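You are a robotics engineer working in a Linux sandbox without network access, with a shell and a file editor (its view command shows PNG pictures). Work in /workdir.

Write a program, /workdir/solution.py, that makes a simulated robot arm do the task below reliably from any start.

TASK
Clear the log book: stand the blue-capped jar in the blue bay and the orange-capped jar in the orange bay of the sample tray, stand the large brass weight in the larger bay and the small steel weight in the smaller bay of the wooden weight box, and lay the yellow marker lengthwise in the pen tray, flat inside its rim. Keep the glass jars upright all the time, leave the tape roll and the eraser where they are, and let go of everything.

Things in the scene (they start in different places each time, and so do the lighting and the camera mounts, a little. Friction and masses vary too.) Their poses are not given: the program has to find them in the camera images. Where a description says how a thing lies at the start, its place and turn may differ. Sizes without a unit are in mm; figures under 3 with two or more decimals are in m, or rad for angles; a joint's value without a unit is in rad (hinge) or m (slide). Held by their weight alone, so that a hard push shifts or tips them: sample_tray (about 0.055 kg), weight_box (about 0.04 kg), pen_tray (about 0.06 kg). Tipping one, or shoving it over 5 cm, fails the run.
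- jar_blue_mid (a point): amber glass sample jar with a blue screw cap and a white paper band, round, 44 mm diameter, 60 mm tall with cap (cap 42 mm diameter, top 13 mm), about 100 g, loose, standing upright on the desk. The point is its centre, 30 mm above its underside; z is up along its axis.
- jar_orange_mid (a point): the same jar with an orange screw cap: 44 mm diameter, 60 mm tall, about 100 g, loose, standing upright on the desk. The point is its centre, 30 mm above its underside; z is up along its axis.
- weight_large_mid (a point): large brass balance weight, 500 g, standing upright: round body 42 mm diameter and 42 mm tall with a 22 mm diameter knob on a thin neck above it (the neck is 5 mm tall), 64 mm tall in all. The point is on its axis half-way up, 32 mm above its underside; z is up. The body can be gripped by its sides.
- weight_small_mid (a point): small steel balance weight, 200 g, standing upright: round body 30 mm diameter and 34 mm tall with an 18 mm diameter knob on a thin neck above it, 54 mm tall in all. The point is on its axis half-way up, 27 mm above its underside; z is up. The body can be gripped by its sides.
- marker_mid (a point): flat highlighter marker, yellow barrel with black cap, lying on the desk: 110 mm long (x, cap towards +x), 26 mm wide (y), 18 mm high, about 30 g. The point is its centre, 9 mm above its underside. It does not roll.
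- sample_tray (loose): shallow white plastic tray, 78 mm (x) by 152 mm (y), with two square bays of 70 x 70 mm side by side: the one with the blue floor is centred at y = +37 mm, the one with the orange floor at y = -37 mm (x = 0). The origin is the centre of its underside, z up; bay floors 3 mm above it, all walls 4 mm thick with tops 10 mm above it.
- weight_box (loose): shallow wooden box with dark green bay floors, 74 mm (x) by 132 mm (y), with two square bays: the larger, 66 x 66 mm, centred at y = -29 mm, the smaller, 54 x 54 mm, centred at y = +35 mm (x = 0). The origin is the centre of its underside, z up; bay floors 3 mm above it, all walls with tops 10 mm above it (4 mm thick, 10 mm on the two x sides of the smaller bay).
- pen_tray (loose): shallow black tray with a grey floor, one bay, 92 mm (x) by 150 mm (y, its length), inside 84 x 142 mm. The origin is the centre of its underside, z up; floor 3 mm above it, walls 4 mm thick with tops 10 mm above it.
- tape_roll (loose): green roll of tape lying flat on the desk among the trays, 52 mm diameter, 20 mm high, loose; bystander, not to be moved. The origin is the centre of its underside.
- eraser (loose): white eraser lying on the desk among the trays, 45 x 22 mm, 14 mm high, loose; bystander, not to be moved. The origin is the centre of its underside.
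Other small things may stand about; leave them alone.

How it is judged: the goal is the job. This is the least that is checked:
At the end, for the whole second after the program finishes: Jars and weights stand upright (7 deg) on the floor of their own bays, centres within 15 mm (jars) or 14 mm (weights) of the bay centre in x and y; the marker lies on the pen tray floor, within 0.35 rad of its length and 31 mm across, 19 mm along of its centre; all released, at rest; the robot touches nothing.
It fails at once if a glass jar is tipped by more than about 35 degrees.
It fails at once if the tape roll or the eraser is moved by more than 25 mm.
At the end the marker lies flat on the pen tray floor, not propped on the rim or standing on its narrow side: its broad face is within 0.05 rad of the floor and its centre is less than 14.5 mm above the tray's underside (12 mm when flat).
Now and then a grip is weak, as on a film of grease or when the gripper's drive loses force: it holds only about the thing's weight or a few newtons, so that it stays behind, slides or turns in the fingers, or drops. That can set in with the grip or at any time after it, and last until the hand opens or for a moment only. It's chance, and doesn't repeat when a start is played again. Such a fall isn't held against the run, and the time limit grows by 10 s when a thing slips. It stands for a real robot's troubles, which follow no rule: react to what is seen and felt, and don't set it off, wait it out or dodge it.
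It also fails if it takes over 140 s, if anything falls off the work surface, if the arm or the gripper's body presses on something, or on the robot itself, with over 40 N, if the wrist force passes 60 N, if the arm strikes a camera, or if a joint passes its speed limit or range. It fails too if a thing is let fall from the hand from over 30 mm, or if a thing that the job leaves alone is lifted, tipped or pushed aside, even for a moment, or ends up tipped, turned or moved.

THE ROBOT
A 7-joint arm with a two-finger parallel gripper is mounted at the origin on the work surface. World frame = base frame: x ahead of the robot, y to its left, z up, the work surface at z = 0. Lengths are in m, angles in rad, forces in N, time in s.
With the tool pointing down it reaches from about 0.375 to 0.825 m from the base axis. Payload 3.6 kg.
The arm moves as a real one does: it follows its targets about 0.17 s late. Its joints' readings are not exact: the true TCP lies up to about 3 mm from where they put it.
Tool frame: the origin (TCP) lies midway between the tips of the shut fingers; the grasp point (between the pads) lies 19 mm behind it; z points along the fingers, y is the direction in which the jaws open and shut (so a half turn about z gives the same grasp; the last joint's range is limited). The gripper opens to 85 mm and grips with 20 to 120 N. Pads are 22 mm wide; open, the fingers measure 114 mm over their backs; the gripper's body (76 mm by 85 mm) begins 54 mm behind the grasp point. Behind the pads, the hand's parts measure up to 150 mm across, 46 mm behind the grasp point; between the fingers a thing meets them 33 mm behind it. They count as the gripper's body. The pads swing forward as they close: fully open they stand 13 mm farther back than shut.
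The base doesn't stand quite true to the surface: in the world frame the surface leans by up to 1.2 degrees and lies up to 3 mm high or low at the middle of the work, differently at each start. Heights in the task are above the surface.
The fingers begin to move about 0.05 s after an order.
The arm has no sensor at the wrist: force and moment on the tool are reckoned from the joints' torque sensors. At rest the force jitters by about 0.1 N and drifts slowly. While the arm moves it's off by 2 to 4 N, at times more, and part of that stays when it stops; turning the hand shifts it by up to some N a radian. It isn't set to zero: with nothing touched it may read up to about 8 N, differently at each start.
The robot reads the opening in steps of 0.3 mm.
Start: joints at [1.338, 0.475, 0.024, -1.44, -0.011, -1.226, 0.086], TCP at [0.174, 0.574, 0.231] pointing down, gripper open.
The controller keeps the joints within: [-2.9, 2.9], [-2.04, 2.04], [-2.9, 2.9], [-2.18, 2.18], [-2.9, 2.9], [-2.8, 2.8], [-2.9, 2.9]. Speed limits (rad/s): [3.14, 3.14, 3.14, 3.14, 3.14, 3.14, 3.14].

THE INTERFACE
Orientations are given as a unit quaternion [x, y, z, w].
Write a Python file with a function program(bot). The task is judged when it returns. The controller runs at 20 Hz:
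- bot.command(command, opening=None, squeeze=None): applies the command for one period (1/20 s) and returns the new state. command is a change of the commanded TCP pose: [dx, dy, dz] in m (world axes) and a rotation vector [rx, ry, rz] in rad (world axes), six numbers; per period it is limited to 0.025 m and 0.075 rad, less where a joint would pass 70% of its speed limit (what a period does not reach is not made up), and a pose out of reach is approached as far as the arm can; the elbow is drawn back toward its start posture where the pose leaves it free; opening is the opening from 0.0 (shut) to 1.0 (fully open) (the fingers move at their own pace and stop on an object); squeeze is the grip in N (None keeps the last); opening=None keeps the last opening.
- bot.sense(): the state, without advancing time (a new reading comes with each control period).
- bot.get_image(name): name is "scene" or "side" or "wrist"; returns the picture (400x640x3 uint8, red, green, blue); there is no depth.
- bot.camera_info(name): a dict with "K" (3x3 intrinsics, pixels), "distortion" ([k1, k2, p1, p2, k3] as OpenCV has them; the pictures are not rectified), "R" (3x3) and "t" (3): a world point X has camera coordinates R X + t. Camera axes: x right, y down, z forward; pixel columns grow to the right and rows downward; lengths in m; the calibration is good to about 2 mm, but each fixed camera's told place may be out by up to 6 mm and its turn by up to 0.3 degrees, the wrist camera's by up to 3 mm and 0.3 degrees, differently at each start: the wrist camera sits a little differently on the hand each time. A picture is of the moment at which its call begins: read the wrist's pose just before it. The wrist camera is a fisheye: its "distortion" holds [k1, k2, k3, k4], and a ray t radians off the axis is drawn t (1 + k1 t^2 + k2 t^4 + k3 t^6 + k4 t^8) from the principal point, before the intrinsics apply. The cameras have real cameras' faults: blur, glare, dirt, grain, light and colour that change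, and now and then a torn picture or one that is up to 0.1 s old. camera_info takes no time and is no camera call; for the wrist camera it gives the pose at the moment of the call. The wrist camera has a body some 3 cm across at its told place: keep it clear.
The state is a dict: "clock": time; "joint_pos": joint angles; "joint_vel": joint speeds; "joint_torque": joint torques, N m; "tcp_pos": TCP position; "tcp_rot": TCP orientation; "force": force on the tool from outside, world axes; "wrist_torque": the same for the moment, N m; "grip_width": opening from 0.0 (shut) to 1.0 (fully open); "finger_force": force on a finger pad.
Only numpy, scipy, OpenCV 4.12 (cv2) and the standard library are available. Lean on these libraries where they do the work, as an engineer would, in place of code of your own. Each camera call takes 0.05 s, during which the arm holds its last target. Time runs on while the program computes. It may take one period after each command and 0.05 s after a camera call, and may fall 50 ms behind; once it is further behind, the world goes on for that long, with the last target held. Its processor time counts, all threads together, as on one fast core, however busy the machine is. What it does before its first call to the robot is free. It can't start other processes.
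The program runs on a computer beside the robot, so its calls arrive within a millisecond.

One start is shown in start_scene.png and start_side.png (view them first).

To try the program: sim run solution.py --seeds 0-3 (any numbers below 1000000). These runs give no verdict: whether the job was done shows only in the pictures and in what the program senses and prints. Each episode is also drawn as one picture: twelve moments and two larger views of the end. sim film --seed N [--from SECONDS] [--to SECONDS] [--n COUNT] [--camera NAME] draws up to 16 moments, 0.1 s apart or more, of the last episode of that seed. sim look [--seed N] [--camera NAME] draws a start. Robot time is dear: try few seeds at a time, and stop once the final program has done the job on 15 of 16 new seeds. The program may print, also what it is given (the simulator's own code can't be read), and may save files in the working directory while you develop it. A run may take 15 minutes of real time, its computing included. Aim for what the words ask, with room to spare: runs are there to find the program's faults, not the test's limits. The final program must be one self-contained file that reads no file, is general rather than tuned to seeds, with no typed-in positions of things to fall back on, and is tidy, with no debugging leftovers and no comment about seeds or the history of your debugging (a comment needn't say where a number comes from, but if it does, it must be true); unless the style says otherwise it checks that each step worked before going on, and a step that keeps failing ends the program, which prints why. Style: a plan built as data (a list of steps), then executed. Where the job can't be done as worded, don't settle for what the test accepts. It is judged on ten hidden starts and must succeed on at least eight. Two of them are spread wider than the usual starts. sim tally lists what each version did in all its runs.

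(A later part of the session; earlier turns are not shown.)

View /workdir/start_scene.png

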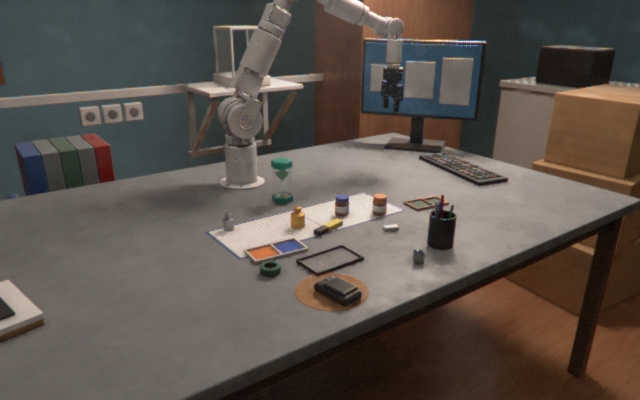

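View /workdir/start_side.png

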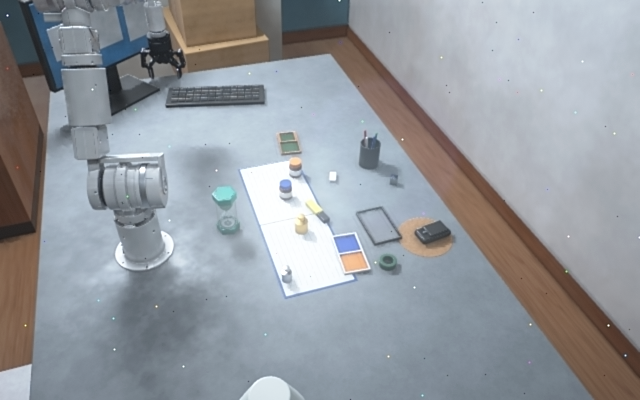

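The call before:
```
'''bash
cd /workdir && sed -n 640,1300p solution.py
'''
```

```text
            trials = np.vstack([last, trials[room > 0.008]])
            trials[:, 2] = self.desk(trials)
            rating = score(shape, trials, views) - 2 * np.linalg.norm(trials[:, :2] - last[:2], axis=1)
            if name == STEEL:
                rating += relief(shape, trials, views)
            seeds = trials[np.argsort(-rating)[:6]]
        pose, _ = self.fit(shape, seeds, views, self.support(last))
        return self.fit(shape, pose, views, self.support(pose), 0.001)

    def on_edge(self, name, pose, quality, views):
        """The marker's pose if the views fit it better standing on its narrow side than lying flat."""
        if name != "marker":
            return None
        edge_pose, edge_quality = self.fit("marker on edge", around(pose, 0.004, 0.004), views, self.support(pose))
        return edge_pose if edge_quality > quality else None

    def follow_tray(self, tray, views):
        """Find a tray again, which may have been shoved, and take along what is in it. False if it is not seen."""
        last = self.poses[tray]
        pose, quality = self.fit(tray, around(last, 0.006, 0.006), views)
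        if quality < 0.75 * self.qualities[tray]:
            trials = np.vstack([around(last + (0, 0, 0, yaw), 0.06, 0.005) for yaw in np.arange(-0.5, 0.51, 0.1)])
            pose, quality = self.fit(tray, trials[np.argsort(-score(tray, trials, views))[:6]], views)
        if quality < 0.45 * self.qualities[tray]:
            return False
        for name in JOBS:
            if JOBS[name].tray == tray and self.in_bay(name, self.poses[name]):
                offset = turn(pose[3] - last[3], self.poses[name][:2] - last[:2])
                self.poses[name] = np.r_[pose[:2] + offset, self.poses[name][2:]]
        self.poses[tray] = pose
        return True

    def _vacant(self, margin=0.018):
        return IN_REACH & np.all([distance_to(name, pose, GRID) > margin for name, pose in self.poses.items()], axis=0)

    def _find(self, name, views, margin=0.018):
        pose, quality = self.fit(name, candidates(name, views, self._vacant(margin), 12), views, step=0.005)
        if quality >= SURE:
            self.poses[name], self.qualities[name] = pose, quality
        elif name not in ("tape roll", "eraser"):
            raise StepFailed(f"the {name} is not to be seen")

    def _guess_steel(self, groups):
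        """(Rating, pose) of places that look like the steel weight, best first. Every vacant cell is
        tried, all three cameras must agree, and the row of the other things is favoured."""
        vacant = self._vacant()
        trials = np.c_[GRID[vacant], self.desk(GRID[vacant]), np.zeros(vacant.sum())]
        row = np.mean([self.poses[name][0] for name in JOBS if name in self.poses])
        rating = vacant / np.hypot(1, (GRID[..., 0] - row) / 0.2)
        for views, power in zip(groups, (0.5, 0.25, 0.25)):
            scores = np.concatenate([score(STEEL, chunk, views) for chunk in np.array_split(trials, 30)])
            rating[vacant] *= (np.maximum(scores, 0) + 0.1) ** power
        peaks = best_peaks(rating, 8)
        if not len(peaks[0]):
            raise StepFailed(f"the {STEEL} is not to be seen")
        return [(value, np.r_[xy, self.desk(xy), 0.0]) for value, xy in zip(rating[peaks], GRID[peaks])]

    def bay(self, name):
        """Where a thing belongs: the pose of its bay's floor."""
        job = JOBS[name]
        tray = self.poses[job.tray]
        xy = tray[:2] + turn(tray[3], np.array(SHAPES[job.tray][job.bay].centre, float))
        return np.r_[xy, self.desk(xy) + FLOOR, tray[3] + np.pi / 2]

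    def in_bay(self, name, pose):
        """Whether a pose is well inside a thing's bay, and for the marker along it."""
        bay = self.bay(name)
        error = turn(-self.poses[JOBS[name].tray][3], pose[:2] - bay[:2])
        return (np.abs(error) <= JOBS[name].slack).all() and (is_round(name) or abs(half_wrap(pose[3] - bay[3])) < 0.2)

    def room(self, without):
        """A function telling how far points (x, y, height over the desk) are from anything that tall."""
        tops = self.clutter.copy()
        for name, pose in self.poses.items():
            if name not in without:
                tops = np.maximum(tops, (distance_to(name, pose, GRID) < CELL / 2) * height_of(name))
        tops[0, 0] = 1.0        # a far corner, so that every height has a nearest obstacle
        levels = np.unique(tops)[1:]
        fields = np.array([ndimage.distance_transform_edt(tops < level, CELL) for level in levels])

        def clearance(points):
            cells = np.rint((points[..., :2] - GRID[0, 0]) / CELL).astype(int)
            cells = np.clip(cells, 0, np.subtract(tops.shape, 1))
            return fields[np.searchsorted(levels, points[..., 2]), cells[..., 0], cells[..., 1]]
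        return clearance


# ------------------------------------------------------------------ planning

@dataclass(frozen=True)
class Job:
    tray: str
    bay: int            # which part of the tray's shape
    width: float        # across the jaws
    opening: float      # when going down round the thing
    grip_height: float  # of the TCP over the thing's underside
    squeeze: float
    slack: tuple        # allowed distance from the bay's centre in the tray's x and y


JOBS = {
    "blue jar": Job("sample tray", 0, 0.044, 0.070, 0.016, 50, (0.011, 0.011)),
    "orange jar": Job("sample tray", 1, 0.044, 0.070, 0.016, 50, (0.011, 0.011)),
    "brass weight": Job("weight box", 0, 0.042, 0.070, 0.019, 70, (0.010, 0.010)),
    "steel weight": Job("weight box", 1, 0.030, 0.064, 0.014, 50, (0.010, 0.010)),
    "marker": Job("pen tray", 0, 0.026, 0.052, 0.006, 40, (0.022, 0.013)),
}
HOVER = 0.085           # TCP height at which the fingers clear all things of the job
LEAN = 0.8              # well past the 0.61 rad at which the marker tips from its narrow side
RELEASE_PLAY = 0.016    # opening beyond a thing's width when letting go


def hand_points(gap):
    """Points on the outside of the hand: (x, y, height over the TCP), a little low to be safe."""
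    half = gap / 2
    rings = [(0.011, half + 0.015, -0.002), (0.011, half, -0.002), (0.013, half + 0.018, 0.030),
             (0.018, half + 0.033, 0.048), (0.018, half + 0.010, 0.048), (0.038, 0.043, 0.066),
             (0.038, 0.0, 0.066), (0.050, 0.050, 0.130)]
    points = [(sx * x, sy * y, z) for x, y, z in rings for sx in (1, -1) for sy in (1, -1)]
    return np.array(points + [(x, y, 0.115) for x in (0.07, 0.097) for y in (-0.02, 0.02)])


def swept(points, poses):
    """Points fixed to the hand, at each of several poses."""
    return np.dstack([poses[:, None, :2] + turn(poses[:, 3:], points[None, :, :2]), poses[:, 2:3] + points[:, 2]])


def rate_yaws(room, name, pose, height, gap):
    """The hand's possible yaws over a thing at `pose`, and the cost of each: tight room is dear."""
    bearing = np.arctan2(pose[1], pose[0])
    if is_round(name):
        yaws = bearing + np.arange(-1.9, 1.91, 0.1)
    else:
        yaws = bearing + wrap(pose[3] - bearing + np.array([0, np.pi]))
        yaws = yaws[np.abs(yaws - bearing) < 2.5]
    poses = np.c_[np.tile([*pose[:2], height], (len(yaws), 1)), yaws]
    clearance = room(swept(hand_points(gap), poses)).min(1)
    return yaws, 8 * np.maximum(1 - clearance / 0.03, 0) ** 2 + 0.15 * (yaws - bearing) ** 2


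def choose_yaws(world, name):
    """Yaws for picking a thing up and for setting it down, and their cost."""
    job = JOBS[name]
    pick, pick_cost = rate_yaws(world.room([name]), name, world.poses[name], job.grip_height, job.opening)
    put, put_cost = rate_yaws(world.room([name, job.tray]), name, world.bay(name),
                              job.grip_height + FLOOR, job.width + RELEASE_PLAY)
    cost = pick_cost[:, None] + put_cost + 0.15 * np.abs(pick[:, None] - put)
    i, j = np.unravel_index(cost.argmin(), cost.shape)
    return pick[i], put[j], pick_cost[i]


def choose_opening(world, name, yaw):
    """The usual opening for going down round a thing, or less where the fingers would lack room."""
    job, room = JOBS[name], world.room([name])
    hand = np.array([[*world.poses[name][:2], job.grip_height, yaw]])
    openings = np.linspace(job.opening, job.width + 0.014, 4)
    return next((gap for gap in openings if room(swept(hand_points(gap), hand)).min() > CELL), openings[-1])


def choose_lean(world, pinch):
    """The side to lean the hand to over the marker: one with room, where the wrist stays in easy reach."""
    room = world.room(["marker", "pen tray"])
    place = np.array([pinch - (0, 0, world.desk(pinch), 0)])
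    leans = [lean for lean in (LEAN, -LEAN)
             if room(swept(Rotation.from_euler("x", lean).apply(hand_points(0.024)), place)).min() > 0.008]
    if not leans:
        raise StepFailed("there is no room to lay the marker over")

    def strain(lean):
        wrist = pinch[:3] - pointing_down(pinch[3], lean).apply([0, 0, 0.3])
        return abs(np.hypot(*wrist[:2]) - 0.62)
    return min(leans, key=strain)


def load_points(name):
    """Points round the underside of a held thing, in the terms of `hand_points`."""
    if is_round(name):
        xy = turn(np.arange(8) * np.pi / 4, np.array([JOBS[name].width / 2, 0.0]))
    else:
        xy = np.array(list(itertools.product(np.linspace(-0.055, 0.055, 5), (-0.013, 0.013))))
    return np.c_[xy, np.full(len(xy), -JOBS[name].grip_height)]


def cheapest_way(cost, start, end):
    """Points along the cheapest way over a cost map on the grid, smoothed."""
    cost, places = cost[::2, ::2], GRID[::2, ::2].reshape(-1, 2)
    index = np.arange(cost.size).reshape(cost.shape)
    here = np.tile(index[1:-1, 1:-1].ravel(), 4)
    there = np.concatenate([np.roll(index, step, (0, 1))[1:-1, 1:-1].ravel()
                            for step in ((0, 1), (1, 0), (1, 1), (1, -1))])
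    weights = (cost.flat[here] + cost.flat[there]) * np.linalg.norm(places[here] - places[there], axis=1)
    first, last = (np.linalg.norm(places - xy, axis=1).argmin() for xy in (start, end))
    graph = sparse.csr_matrix((weights, (here, there)), (cost.size, cost.size))
    _, towards_end = dijkstra(graph, directed=False, indices=last, return_predecessors=True)
    nodes = [first]
    while nodes[-1] != last:
        nodes.append(towards_end[nodes[-1]])
    way = ndimage.gaussian_filter1d(places[nodes], 1.5, axis=0, mode="nearest")
    return np.vstack([start, way[1:-1], end])


def choose_path(world, name, start, end):
    """The lowest clear, level path for a held thing, over bare desk where it can be, so that a
    thing that slips has not far to fall and nothing to fall on."""
    job = JOBS[name]
    room = world.room([name, job.tray])
    floor_room = world.room([name])
    load = load_points(name)
    body = np.vstack([hand_points(job.width), load - (0, 0, 0.010)])
    radius = np.hypot(*load[:, :2].T).max()

    def shortfall(measure, height, wanted):
        return np.maximum(wanted - measure(np.dstack([GRID, np.full(GRID.shape[:2], height)])), 0) / 0.01

    reach = np.linalg.norm(GRID, axis=-1)
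    base_cost = (1 + np.minimum(shortfall(floor_room, 0.0, radius + 0.02), 1.5)
                 + np.maximum(np.abs(reach - 0.575) - 0.185, 0) ** 2 / 0.01 ** 2)
    for lift in (0.024, 0.034, 0.080, TALL_CLUTTER + 0.02):
        cost = (base_cost + 2 * shortfall(room, lift - 0.010, max(radius, job.width / 2 + 0.015) + 0.028) ** 2
                + 0.3 * shortfall(room, lift + 0.1, 0.12) ** 2)
        way = cheapest_way(cost, start[:2], end[:2])
        along = np.r_[0, np.cumsum(np.linalg.norm(np.diff(way, axis=0), axis=1) + 1e-6)]
        yaws = np.interp(along, along[[0, -1]], [start[3], end[3]])
        path = np.c_[way, np.full(len(way), lift + job.grip_height), yaws]
        clearance = room(swept(body, path)).min(1)
        needed = np.minimum.reduce([np.full(len(path), 0.014), clearance[0] - 0.004 + 0.15 * along,
                                    clearance[-1] - 0.004 + 0.15 * (along[-1] - along)])
        if (clearance >= needed).all() and along[-1] < 0.3 + 1.5 * np.hypot(*(end - start)[:2]):
            path[:, 2] += world.desk(path)
            return path
    raise StepFailed(f"there is no clear path for the {name}")


def floor_clearance(world, name, poses):
    """How far a held thing is from all else on the desk (negative: over it), at each of the hand's poses."""
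    rim = swept(load_points(name), poses)[..., :2]
    return np.min([distance_to(other, pose, rim).min(1)
                   for other, pose in world.poses.items() if other != name], axis=0)


def carrying_speeds(world, name, path):
    """Slow before and over anything that the thing would be dragged against if it slid down."""
    along = np.r_[0, np.cumsum(np.linalg.norm(np.diff(path[:, :2], axis=0), axis=1))]
    crossing = floor_clearance(world, name, path) < 0.002
    crossing[-1] = True
    ahead = np.minimum.accumulate(np.where(crossing, along, np.inf)[::-1])[::-1] - along
    return np.interp(ahead, (0.015, 0.11), (0.07, 0.2))


# --------------------------------------------------------------------- steps

SWEEPS = ((0.53, np.linspace(0.37, -0.45, 6)), (0.47, np.linspace(-0.53, 0.45, 7)))    # x, stops in y


class Worker:
    """The steps of the plan. Each checks its own effect and raises StepFailed otherwise."""

    def __init__(self, bot):
        self.arm = Arm(bot)
        self.world = None
        self.pick_yaw = self.put_yaw = 0.0
        self.held = None            # pose of the held thing relative to the hand
        self.held_gap = 0.0
        self.watch = self.path = None
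        self.edge_pose = None       # of the marker, while it stands on its narrow side
        self.mishaps = Counter()    # failed steps for each thing
        self.passed = {}            # where each thing was when it passed inspection
        self.gripped = set()        # things that have been in the fingers

    def survey(self):
        """Sweep the wrist camera along the desk and find everything; sweep back if something is missing."""
        arm = self.arm
        fixed = [arm.look(camera, frames=3) for camera in ("scene", "side")]
        views = []
        for x, stops in SWEEPS:
            arm.rise(0.22)
            for y in stops:
                arm.move([x, y, 0.26, np.pi / 2], 0.4)
                arm.settle(6)
                views.append(arm.look())
            try:
                self.world = World(views, fixed)
                self.identify_steel()
                return
            except StepFailed as failure:
                self.report("survey", failure)
        raise StepFailed("the survey failed twice")

    def report(self, step, news):
        print(f"{self.arm.state['clock']:.1f} s, {step}: {news}")

    def travel(self, goal):
        """Bring the empty hand to a pose, wide of the base and above whatever stands on the way."""
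        arm = self.arm
        line = np.linspace(arm.goal, goal, 40)
        reach = np.hypot(*line[:, :2].T)
        line[:, :2] *= np.maximum(1, min(reach[0], reach[-1], 0.46) / reach)[:, None]
< truncated lines 298-306 >
...e(line)

    def close_views(self, name, pose):
        """Pictures of a thing from the side (both sides for the steel weight), then from right above."""
        yaw = choose_yaws(self.world, name)[0]
        above = np.r_[pose[:2], self.world.desk(pose) + HOVER, yaw]
        sideways = np.r_[turn(np.arctan2(pose[1], pose[0]), np.array([0, 0.07])), 0, 0]
        asides = sorted((above + sign * sideways + (0, 0, 0.04, 0) for sign in (1, -1)),
                        key=lambda goal: np.linalg.norm(goal[:2] - self.arm.goal[:2]))
        views = []
        for goal in asides[:2 if name == STEEL else 1] + [above]:
            self.travel(goal)
            self.arm.settle()
            views.append(self.arm.look())
        return views

    def identify_steel(self):
        """Tell the steel weight from shadows by close looks at the likeliest places."""
        world, name, found = self.world, STEEL, []
        for rating, guess in world.steel_guesses:
            if any(np.hypot(*(guess - pose)[:2]) < 0.025 for _, pose in found):
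                continue
            world.poses[name] = guess
            views = without_things(self.close_views(name, guess), world.others(name))
            pose, quality = world.relocate(name, views)
            standing = relief(name, pose, views)[0]
            found.append((standing * rating * (standing > 0.12 and quality >= STEEL_SURE), pose))
            if standing > 0.25 or (len(found) >= 3 and any(merit for merit, _ in found)):
                break
        merit, world.poses[name] = max(found, key=lambda pair: pair[0], default=(0, world.poses[name]))
        if not merit:
            raise StepFailed(f"the {name} is at none of the places that looked like it")
        itself = distance_to(name, world.poses[name], GRID) < 0.02
        world.clutter[itself & (world.clutter <= LOW_CLUTTER)] = 0

    def reject_steel_guess(self):
        """Nothing could be gripped where the steel weight was thought to be: try the other places."""
        world = self.world
        world.steel_guesses = [(rating, guess) for rating, guess in world.steel_guesses
                               if np.hypot(*(guess - world.poses[STEEL])[:2]) > 0.025]
        self.identify_steel()

    def sight(self, name):
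        """Fix a thing's pose from close by and choose how to hold it."""
        world = self.world
        self.arm.set_gap(FULL_GAP, wait=False)
        views = self.close_views(name, world.poses[name])
        if self.mishaps[name]:
            self.follow_near_trays(views)
        pose, quality = world.relocate(name, views, 0.04 * self.mishaps[name])
        if quality < (STEEL_SURE if name == STEEL else SURE):
            raise StepFailed(f"the {name} is not seen {'upright' if is_round(name) else 'flat'} where it should be")
        self.edge_pose = world.on_edge(name, pose, quality, views) if self.mishaps[name] else None
        world.poses[name] = pose
        self.pick_yaw, self.put_yaw, _ = choose_yaws(world, name)

    def lay_flat(self, name):
        """If the marker has fallen onto its narrow side: pinch its top, lean it over and let it settle flat."""
        arm, pose = self.arm, self.edge_pose
        if pose is None:
            return
        self.report("lay_flat", "the marker stands on its narrow side")
        yaw = self.pick_yaw + half_wrap(pose[3] - self.pick_yaw)
        pinch = np.r_[pose[:2], pose[2] + 0.016, yaw]
        lean = choose_lean(self.world, pinch)
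        arm.set_gap(0.040, wait=False)
        arm.move(pinch + (0, 0, 0.03, 0), 0.15)
        arm.settle(6)
        if arm.lower(pinch[2], 0.05, 8.0):
            raise StepFailed("the fingers met something on the way down to the marker")
        self.close_on(name, 0.018, 0.040)
        arm.rise(pinch[2] + 0.012, 0.08)
        arm.lean_to(lean)
        if arm.gap > 0.012 and arm.lower(pinch[2] - 0.004, 0.015, 4.0):
            arm.rise(arm.goal[2] + 0.003)
        arm.set_gap(0.024)
        arm.move(arm.goal - np.r_[pointing_down(yaw, lean).apply([0, 0, 0.035]), 0], 0.06)
        arm.rise(pose[2] + HOVER + 0.02)
        arm.lean_to(0.0)
        self.sight(name)
        if self.edge_pose is not None:
            raise StepFailed("the marker did not fall flat")

    def follow_near_trays(self, views):
        for tray in TRAYS:
            if distance_to(tray, self.world.poses[tray], self.arm.goal[:2]) < 0.06:
                self.world.follow_tray(tray, views)

    def grasp(self, name):
        """Go down round the thing, take hold, and note how it sits in the hand."""
        arm, world, job = self.arm, self.world, JOBS[name]
        pose = world.poses[name]
        opening = choose_opening(world, name, self.pick_yaw)
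        height = pose[2] + job.grip_height
        if world.support(pose):
            height = max(height, world.desk(pose) + RIM + 0.003)
        arm.set_gap(opening, wait=False)
        arm.move([*pose[:2], pose[2] + height_of(name) + 0.015, self.pick_yaw], 0.15)
        arm.settle(6)
        if arm.lower(height, 0.06, 8.0):
            self.report("grasp", f"the fingers touched something beside the {name}")
            arm.rise(arm.goal[2] + 0.002)
            if arm.goal[2] > pose[2] + job.grip_height + 0.010:
                raise StepFailed(f"the fingers cannot get down to the {name}")
        self.close_on(name, job.width, opening)
        hand = arm.pose
        start = np.r_[hand[:2], pose[2], pose[3] - half_wrap(pose[3] - hand[3])]
        view = arm.look(margin=1)
        poses, scores = refine(name, around(start, 0.003, 0.003), [view], 0.001, 4)
        seen = poses[scores.argmax()]
        # The offset seen includes the camera's own error, which the picture of the bay will share.
        # It is noisy, so it is averaged with the offset expected: centred between the pads.
        expected = turn(-hand[3], pose[:2] - hand[:2]) * (1, 0)
        offset = (turn(-hand[3], seen[:2] - hand[:2]) + expected) / 2
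        self.held = np.r_[offset, pose[2] - hand[2], start[3] - hand[3]]
        self.held_gap, self.watch, self.path = arm.gap, GripWatch(name, seen, view), None

    def close_on(self, name, width, opening):
        """Take hold; a grip that is felt to be weak is opened and taken again."""
        arm, job = self.arm, JOBS[name]
        for _ in range(3):
            arm.close(width, job.squeeze)
            if not -0.004 < arm.gap - width < 0.0015:
                raise StepFailed(f"the fingers closed to {arm.gap * 1000:.0f} mm on the {name}")
            self.gripped.add(name)
            if self.is_firm(name):
                return
            self.report("grasp", f"the grip on the {name} is weak")
            arm.set_gap(opening)
        raise StepFailed(f"the grip on the {name} stays weak")

    def is_firm(self, name):
        return self.arm.state["finger_force"] > 0.75 * JOBS[name].squeeze

    def held_pose(self, hand):
        return np.r_[hand[:2] + turn(hand[3], self.held[:2]), hand[2:] + self.held[2:]]

    def feel_hold(self, name):
        if not self.is_firm(name) or abs(self.arm.gap - self.held_gap) > 0.003:
            raise StepFailed(f"the grip on the {name} gave way")

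    def see_hold(self):
        """One picture of the held thing; True if it sits where it was gripped."""
        return self.watch.in_place(self.arm.look(margin=1))

    def watched_move(self, name, poses, speed):
        """Move a held thing, feeling the grip every period and looking at it every fourth."""
        route = self.arm.route(poses, speed, 0.7)
        for count, goal in enumerate(route, 2):
            if count % 4:
                self.arm.aim(goal)
            elif not self.see_hold():
                self.arm.halt()
                if not self.see_hold():
                    raise StepFailed(f"the {name} moved in the fingers")
                return self.watched_move(name, route[count - 2:], speed=0.08)
            self.feel_hold(name)
        self.arm.aim(route[-1])

    def carry(self, name):
        """Lift the thing and bring it over its bay, slowly where it would land on something."""
        arm, world = self.arm, self.world
        self.path = choose_path(world, name, arm.goal, np.r_[world.bay(name)[:3], self.put_yaw])
        self.feel_hold(name)
        self.watched_move(name, self.path[0], 0.08)
        self.watched_move(name, self.path, carrying_speeds(world, name, self.path))
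        arm.settle(6)
        if not (self.see_hold() or self.see_hold()):
            raise StepFailed(f"the {name} moved in the fingers")

    def set_down(self, name):
        """Line the thing up with its bay, both seen in one picture, and lower it until it is felt to land."""
        arm, world, job = self.arm, self.world, JOBS[name]
        if not any(world.follow_tray(job.tray, self.look_past_load(name)) for _ in range(2)):
            raise StepFailed(f"the {job.tray} is not seen under the {name}")
        bay = world.bay(name)
        yaw = self.put_yaw + (0 if is_round(name) else half_wrap(bay[3] - self.put_yaw - self.held[3]))
        landing = bay[2] - self.held[2]
        arm.move([*(bay[:2] - turn(yaw, self.held[:2])), landing + 0.010, yaw], 0.08)
        if not arm.lower(landing - 0.010, 0.015, 4.0):
            self.report("set_down", f"the {name} was not felt to land")
        self.let_go(name)

    def look_past_load(self, name):
        return without_things([self.arm.look()], {name: self.held_pose(self.arm.pose)})

    def let_go(self, name):
        arm = self.arm
        if self.held is not None:
            self.world.poses[name] = self.held_pose(arm.pose)
        self.held = None
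        arm.set_gap(max(arm.gap, JOBS[name].width + RELEASE_PLAY))
        arm.rise(self.world.desk(arm.goal) + HOVER + 0.02, 0.15)

    def inspect(self, name):
        """See that the thing stands or lies in its bay: from where the hand is, and in doubt from the side too."""
        self.arm.set_gap(FULL_GAP, wait=False)
        self.arm.settle(5)
        if not self.seen_in_bay(name, [self.arm.look()]):
            self.inspect_closely(name)

    def inspect_closely(self, name):
        if not self.seen_in_bay(name, self.close_views(name, self.world.poses[name])):
            raise StepFailed(f"the {name} is not seen well inside its bay")

    def seen_in_bay(self, name, views):
        world = self.world
        if not world.follow_tray(JOBS[name].tray, views):
            return False
        pose, quality = world.relocate(name, views)
        if quality < (WEIGHT_SURE_IN_BAY if name in WEIGHTS else SURE) or not world.in_bay(name, pose):
            return False
        if world.on_edge(name, pose, quality, views) is not None:
            raise StepFailed("the marker stands on its narrow side")
        world.poses[name] = self.passed[name] = pose
        off_centre = 1000 * np.hypot(*(pose - world.bay(name))[:2])
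        self.report("inspect", f"the {name} is in its bay, {off_centre:.0f} mm off centre")
        return True

    def recheck(self, name):
        """Inspect a thing again if its tray has moved since."""
        if np.hypot(*(self.world.poses[name] - self.passed[name])[:2]) > 0.010:
            self.inspect_closely(name)

    def recover(self, name):
        """After a failed step: put down whatever is still held, clear of any rim, and lift the hand."""
        arm, world = self.arm, self.world
        arm.halt()
        if self.held is not None:
            if abs(arm.gap - self.held_gap) < 0.003 and self.path is not None:
                self.leave_obstacles(name)
            if arm.gap > 0.012:
                landing = world.desk(arm.goal) + world.support(arm.goal) - self.held[2]
                if not arm.lower(min(landing + 0.008, arm.goal[2]), 0.06, 6.0):
                    arm.lower(landing - 0.003, 0.02, 4.0)
        if self.held is not None or arm.goal[2] < world.desk(arm.goal) + HOVER - 0.005:
            self.let_go(name)
        arm.lean_to(0.0)

    def leave_obstacles(self, name):
        """Follow the carrying path to the nearest point with nothing under the thing. One that has
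        slid down and is not lying on something would push what is ahead, so it only goes back."""
        arm, world, path = self.arm, self.world, self.path
        slid = not (self.see_hold() and self.see_hold())
        self.follow_near_trays(self.look_past_load(name))
        clearance = floor_clearance(world, name, path)
        clear = clearance > 0.004
        clear[0], clear[-1] = True, world.in_bay(name, self.held_pose(path[-1]))
        distances = np.linalg.norm(path[:, :2] - arm.goal[:2], axis=1)
        here = distances.argmin()
        if slid and clearance[here] > -0.008:
            clear[here + 1:] = False
        nearest = np.where(clear, distances, np.inf).argmin()
        if here == nearest or (slid and distances[nearest] > 0.04):
            return
        for goal in arm.route(path[np.linspace(here, nearest, abs(nearest - here) + 1).astype(int)], 0.08):
            if abs(arm.gap - self.held_gap) > 0.003:
                break
            arm.aim(goal)
        arm.settle(LAG)


# ---------------------------------------------------------------------- plan

MOST_FAILURES = 4           # per thing
TRANSFER = ("sight", "lay_flat", "grasp", "carry", "set_down", "inspect")


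def build_plan(world):
    """A list of (step, thing). Short ways go first, crowded things wait for room, and the marker,
    which is gripped lowest, goes last."""
    def lateness(name):
        return name == "marker", choose_yaws(world, name)[2] > 2, np.hypot(*(world.bay(name) - world.poses[name])[:2])

    order = sorted(JOBS, key=lateness)
    return [(step, name) for name in order for step in TRANSFER] + [("recheck", name) for name in order]


def execute(worker, plan):
    """Run the steps in order. After a failed one the thing is put down and its transfer is planned anew."""
    while plan:
        step, name = plan.pop(0)
        try:
            getattr(worker, step)(name)
        except StepFailed as failure:
            worker.report(step, failure)
            worker.mishaps[name] += 1
            worker.recover(name)
            if worker.mishaps[name] >= MOST_FAILURES:
                raise StepFailed(f"{MOST_FAILURES} steps failed with the {name}; the last: {failure}") from failure
            if name == STEEL and name not in worker.gripped:
                worker.reject_steel_guess()
            landed = step == "carry" and worker.world.in_bay(name, worker.world.poses[name])
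            plan = ([(again, name) for again in (("inspect",) if landed else TRANSFER)]
                    + [entry for entry in plan if entry[1] != name or entry[0] not in TRANSFER])


def program(bot):
    worker = Worker(bot)
    try:
        worker.survey()
        execute(worker, build_plan(worker.world))
        print("Done: all five things were seen in their places.")
    except StepFailed as failure:
        print(f"Stopped: {failure}")
```

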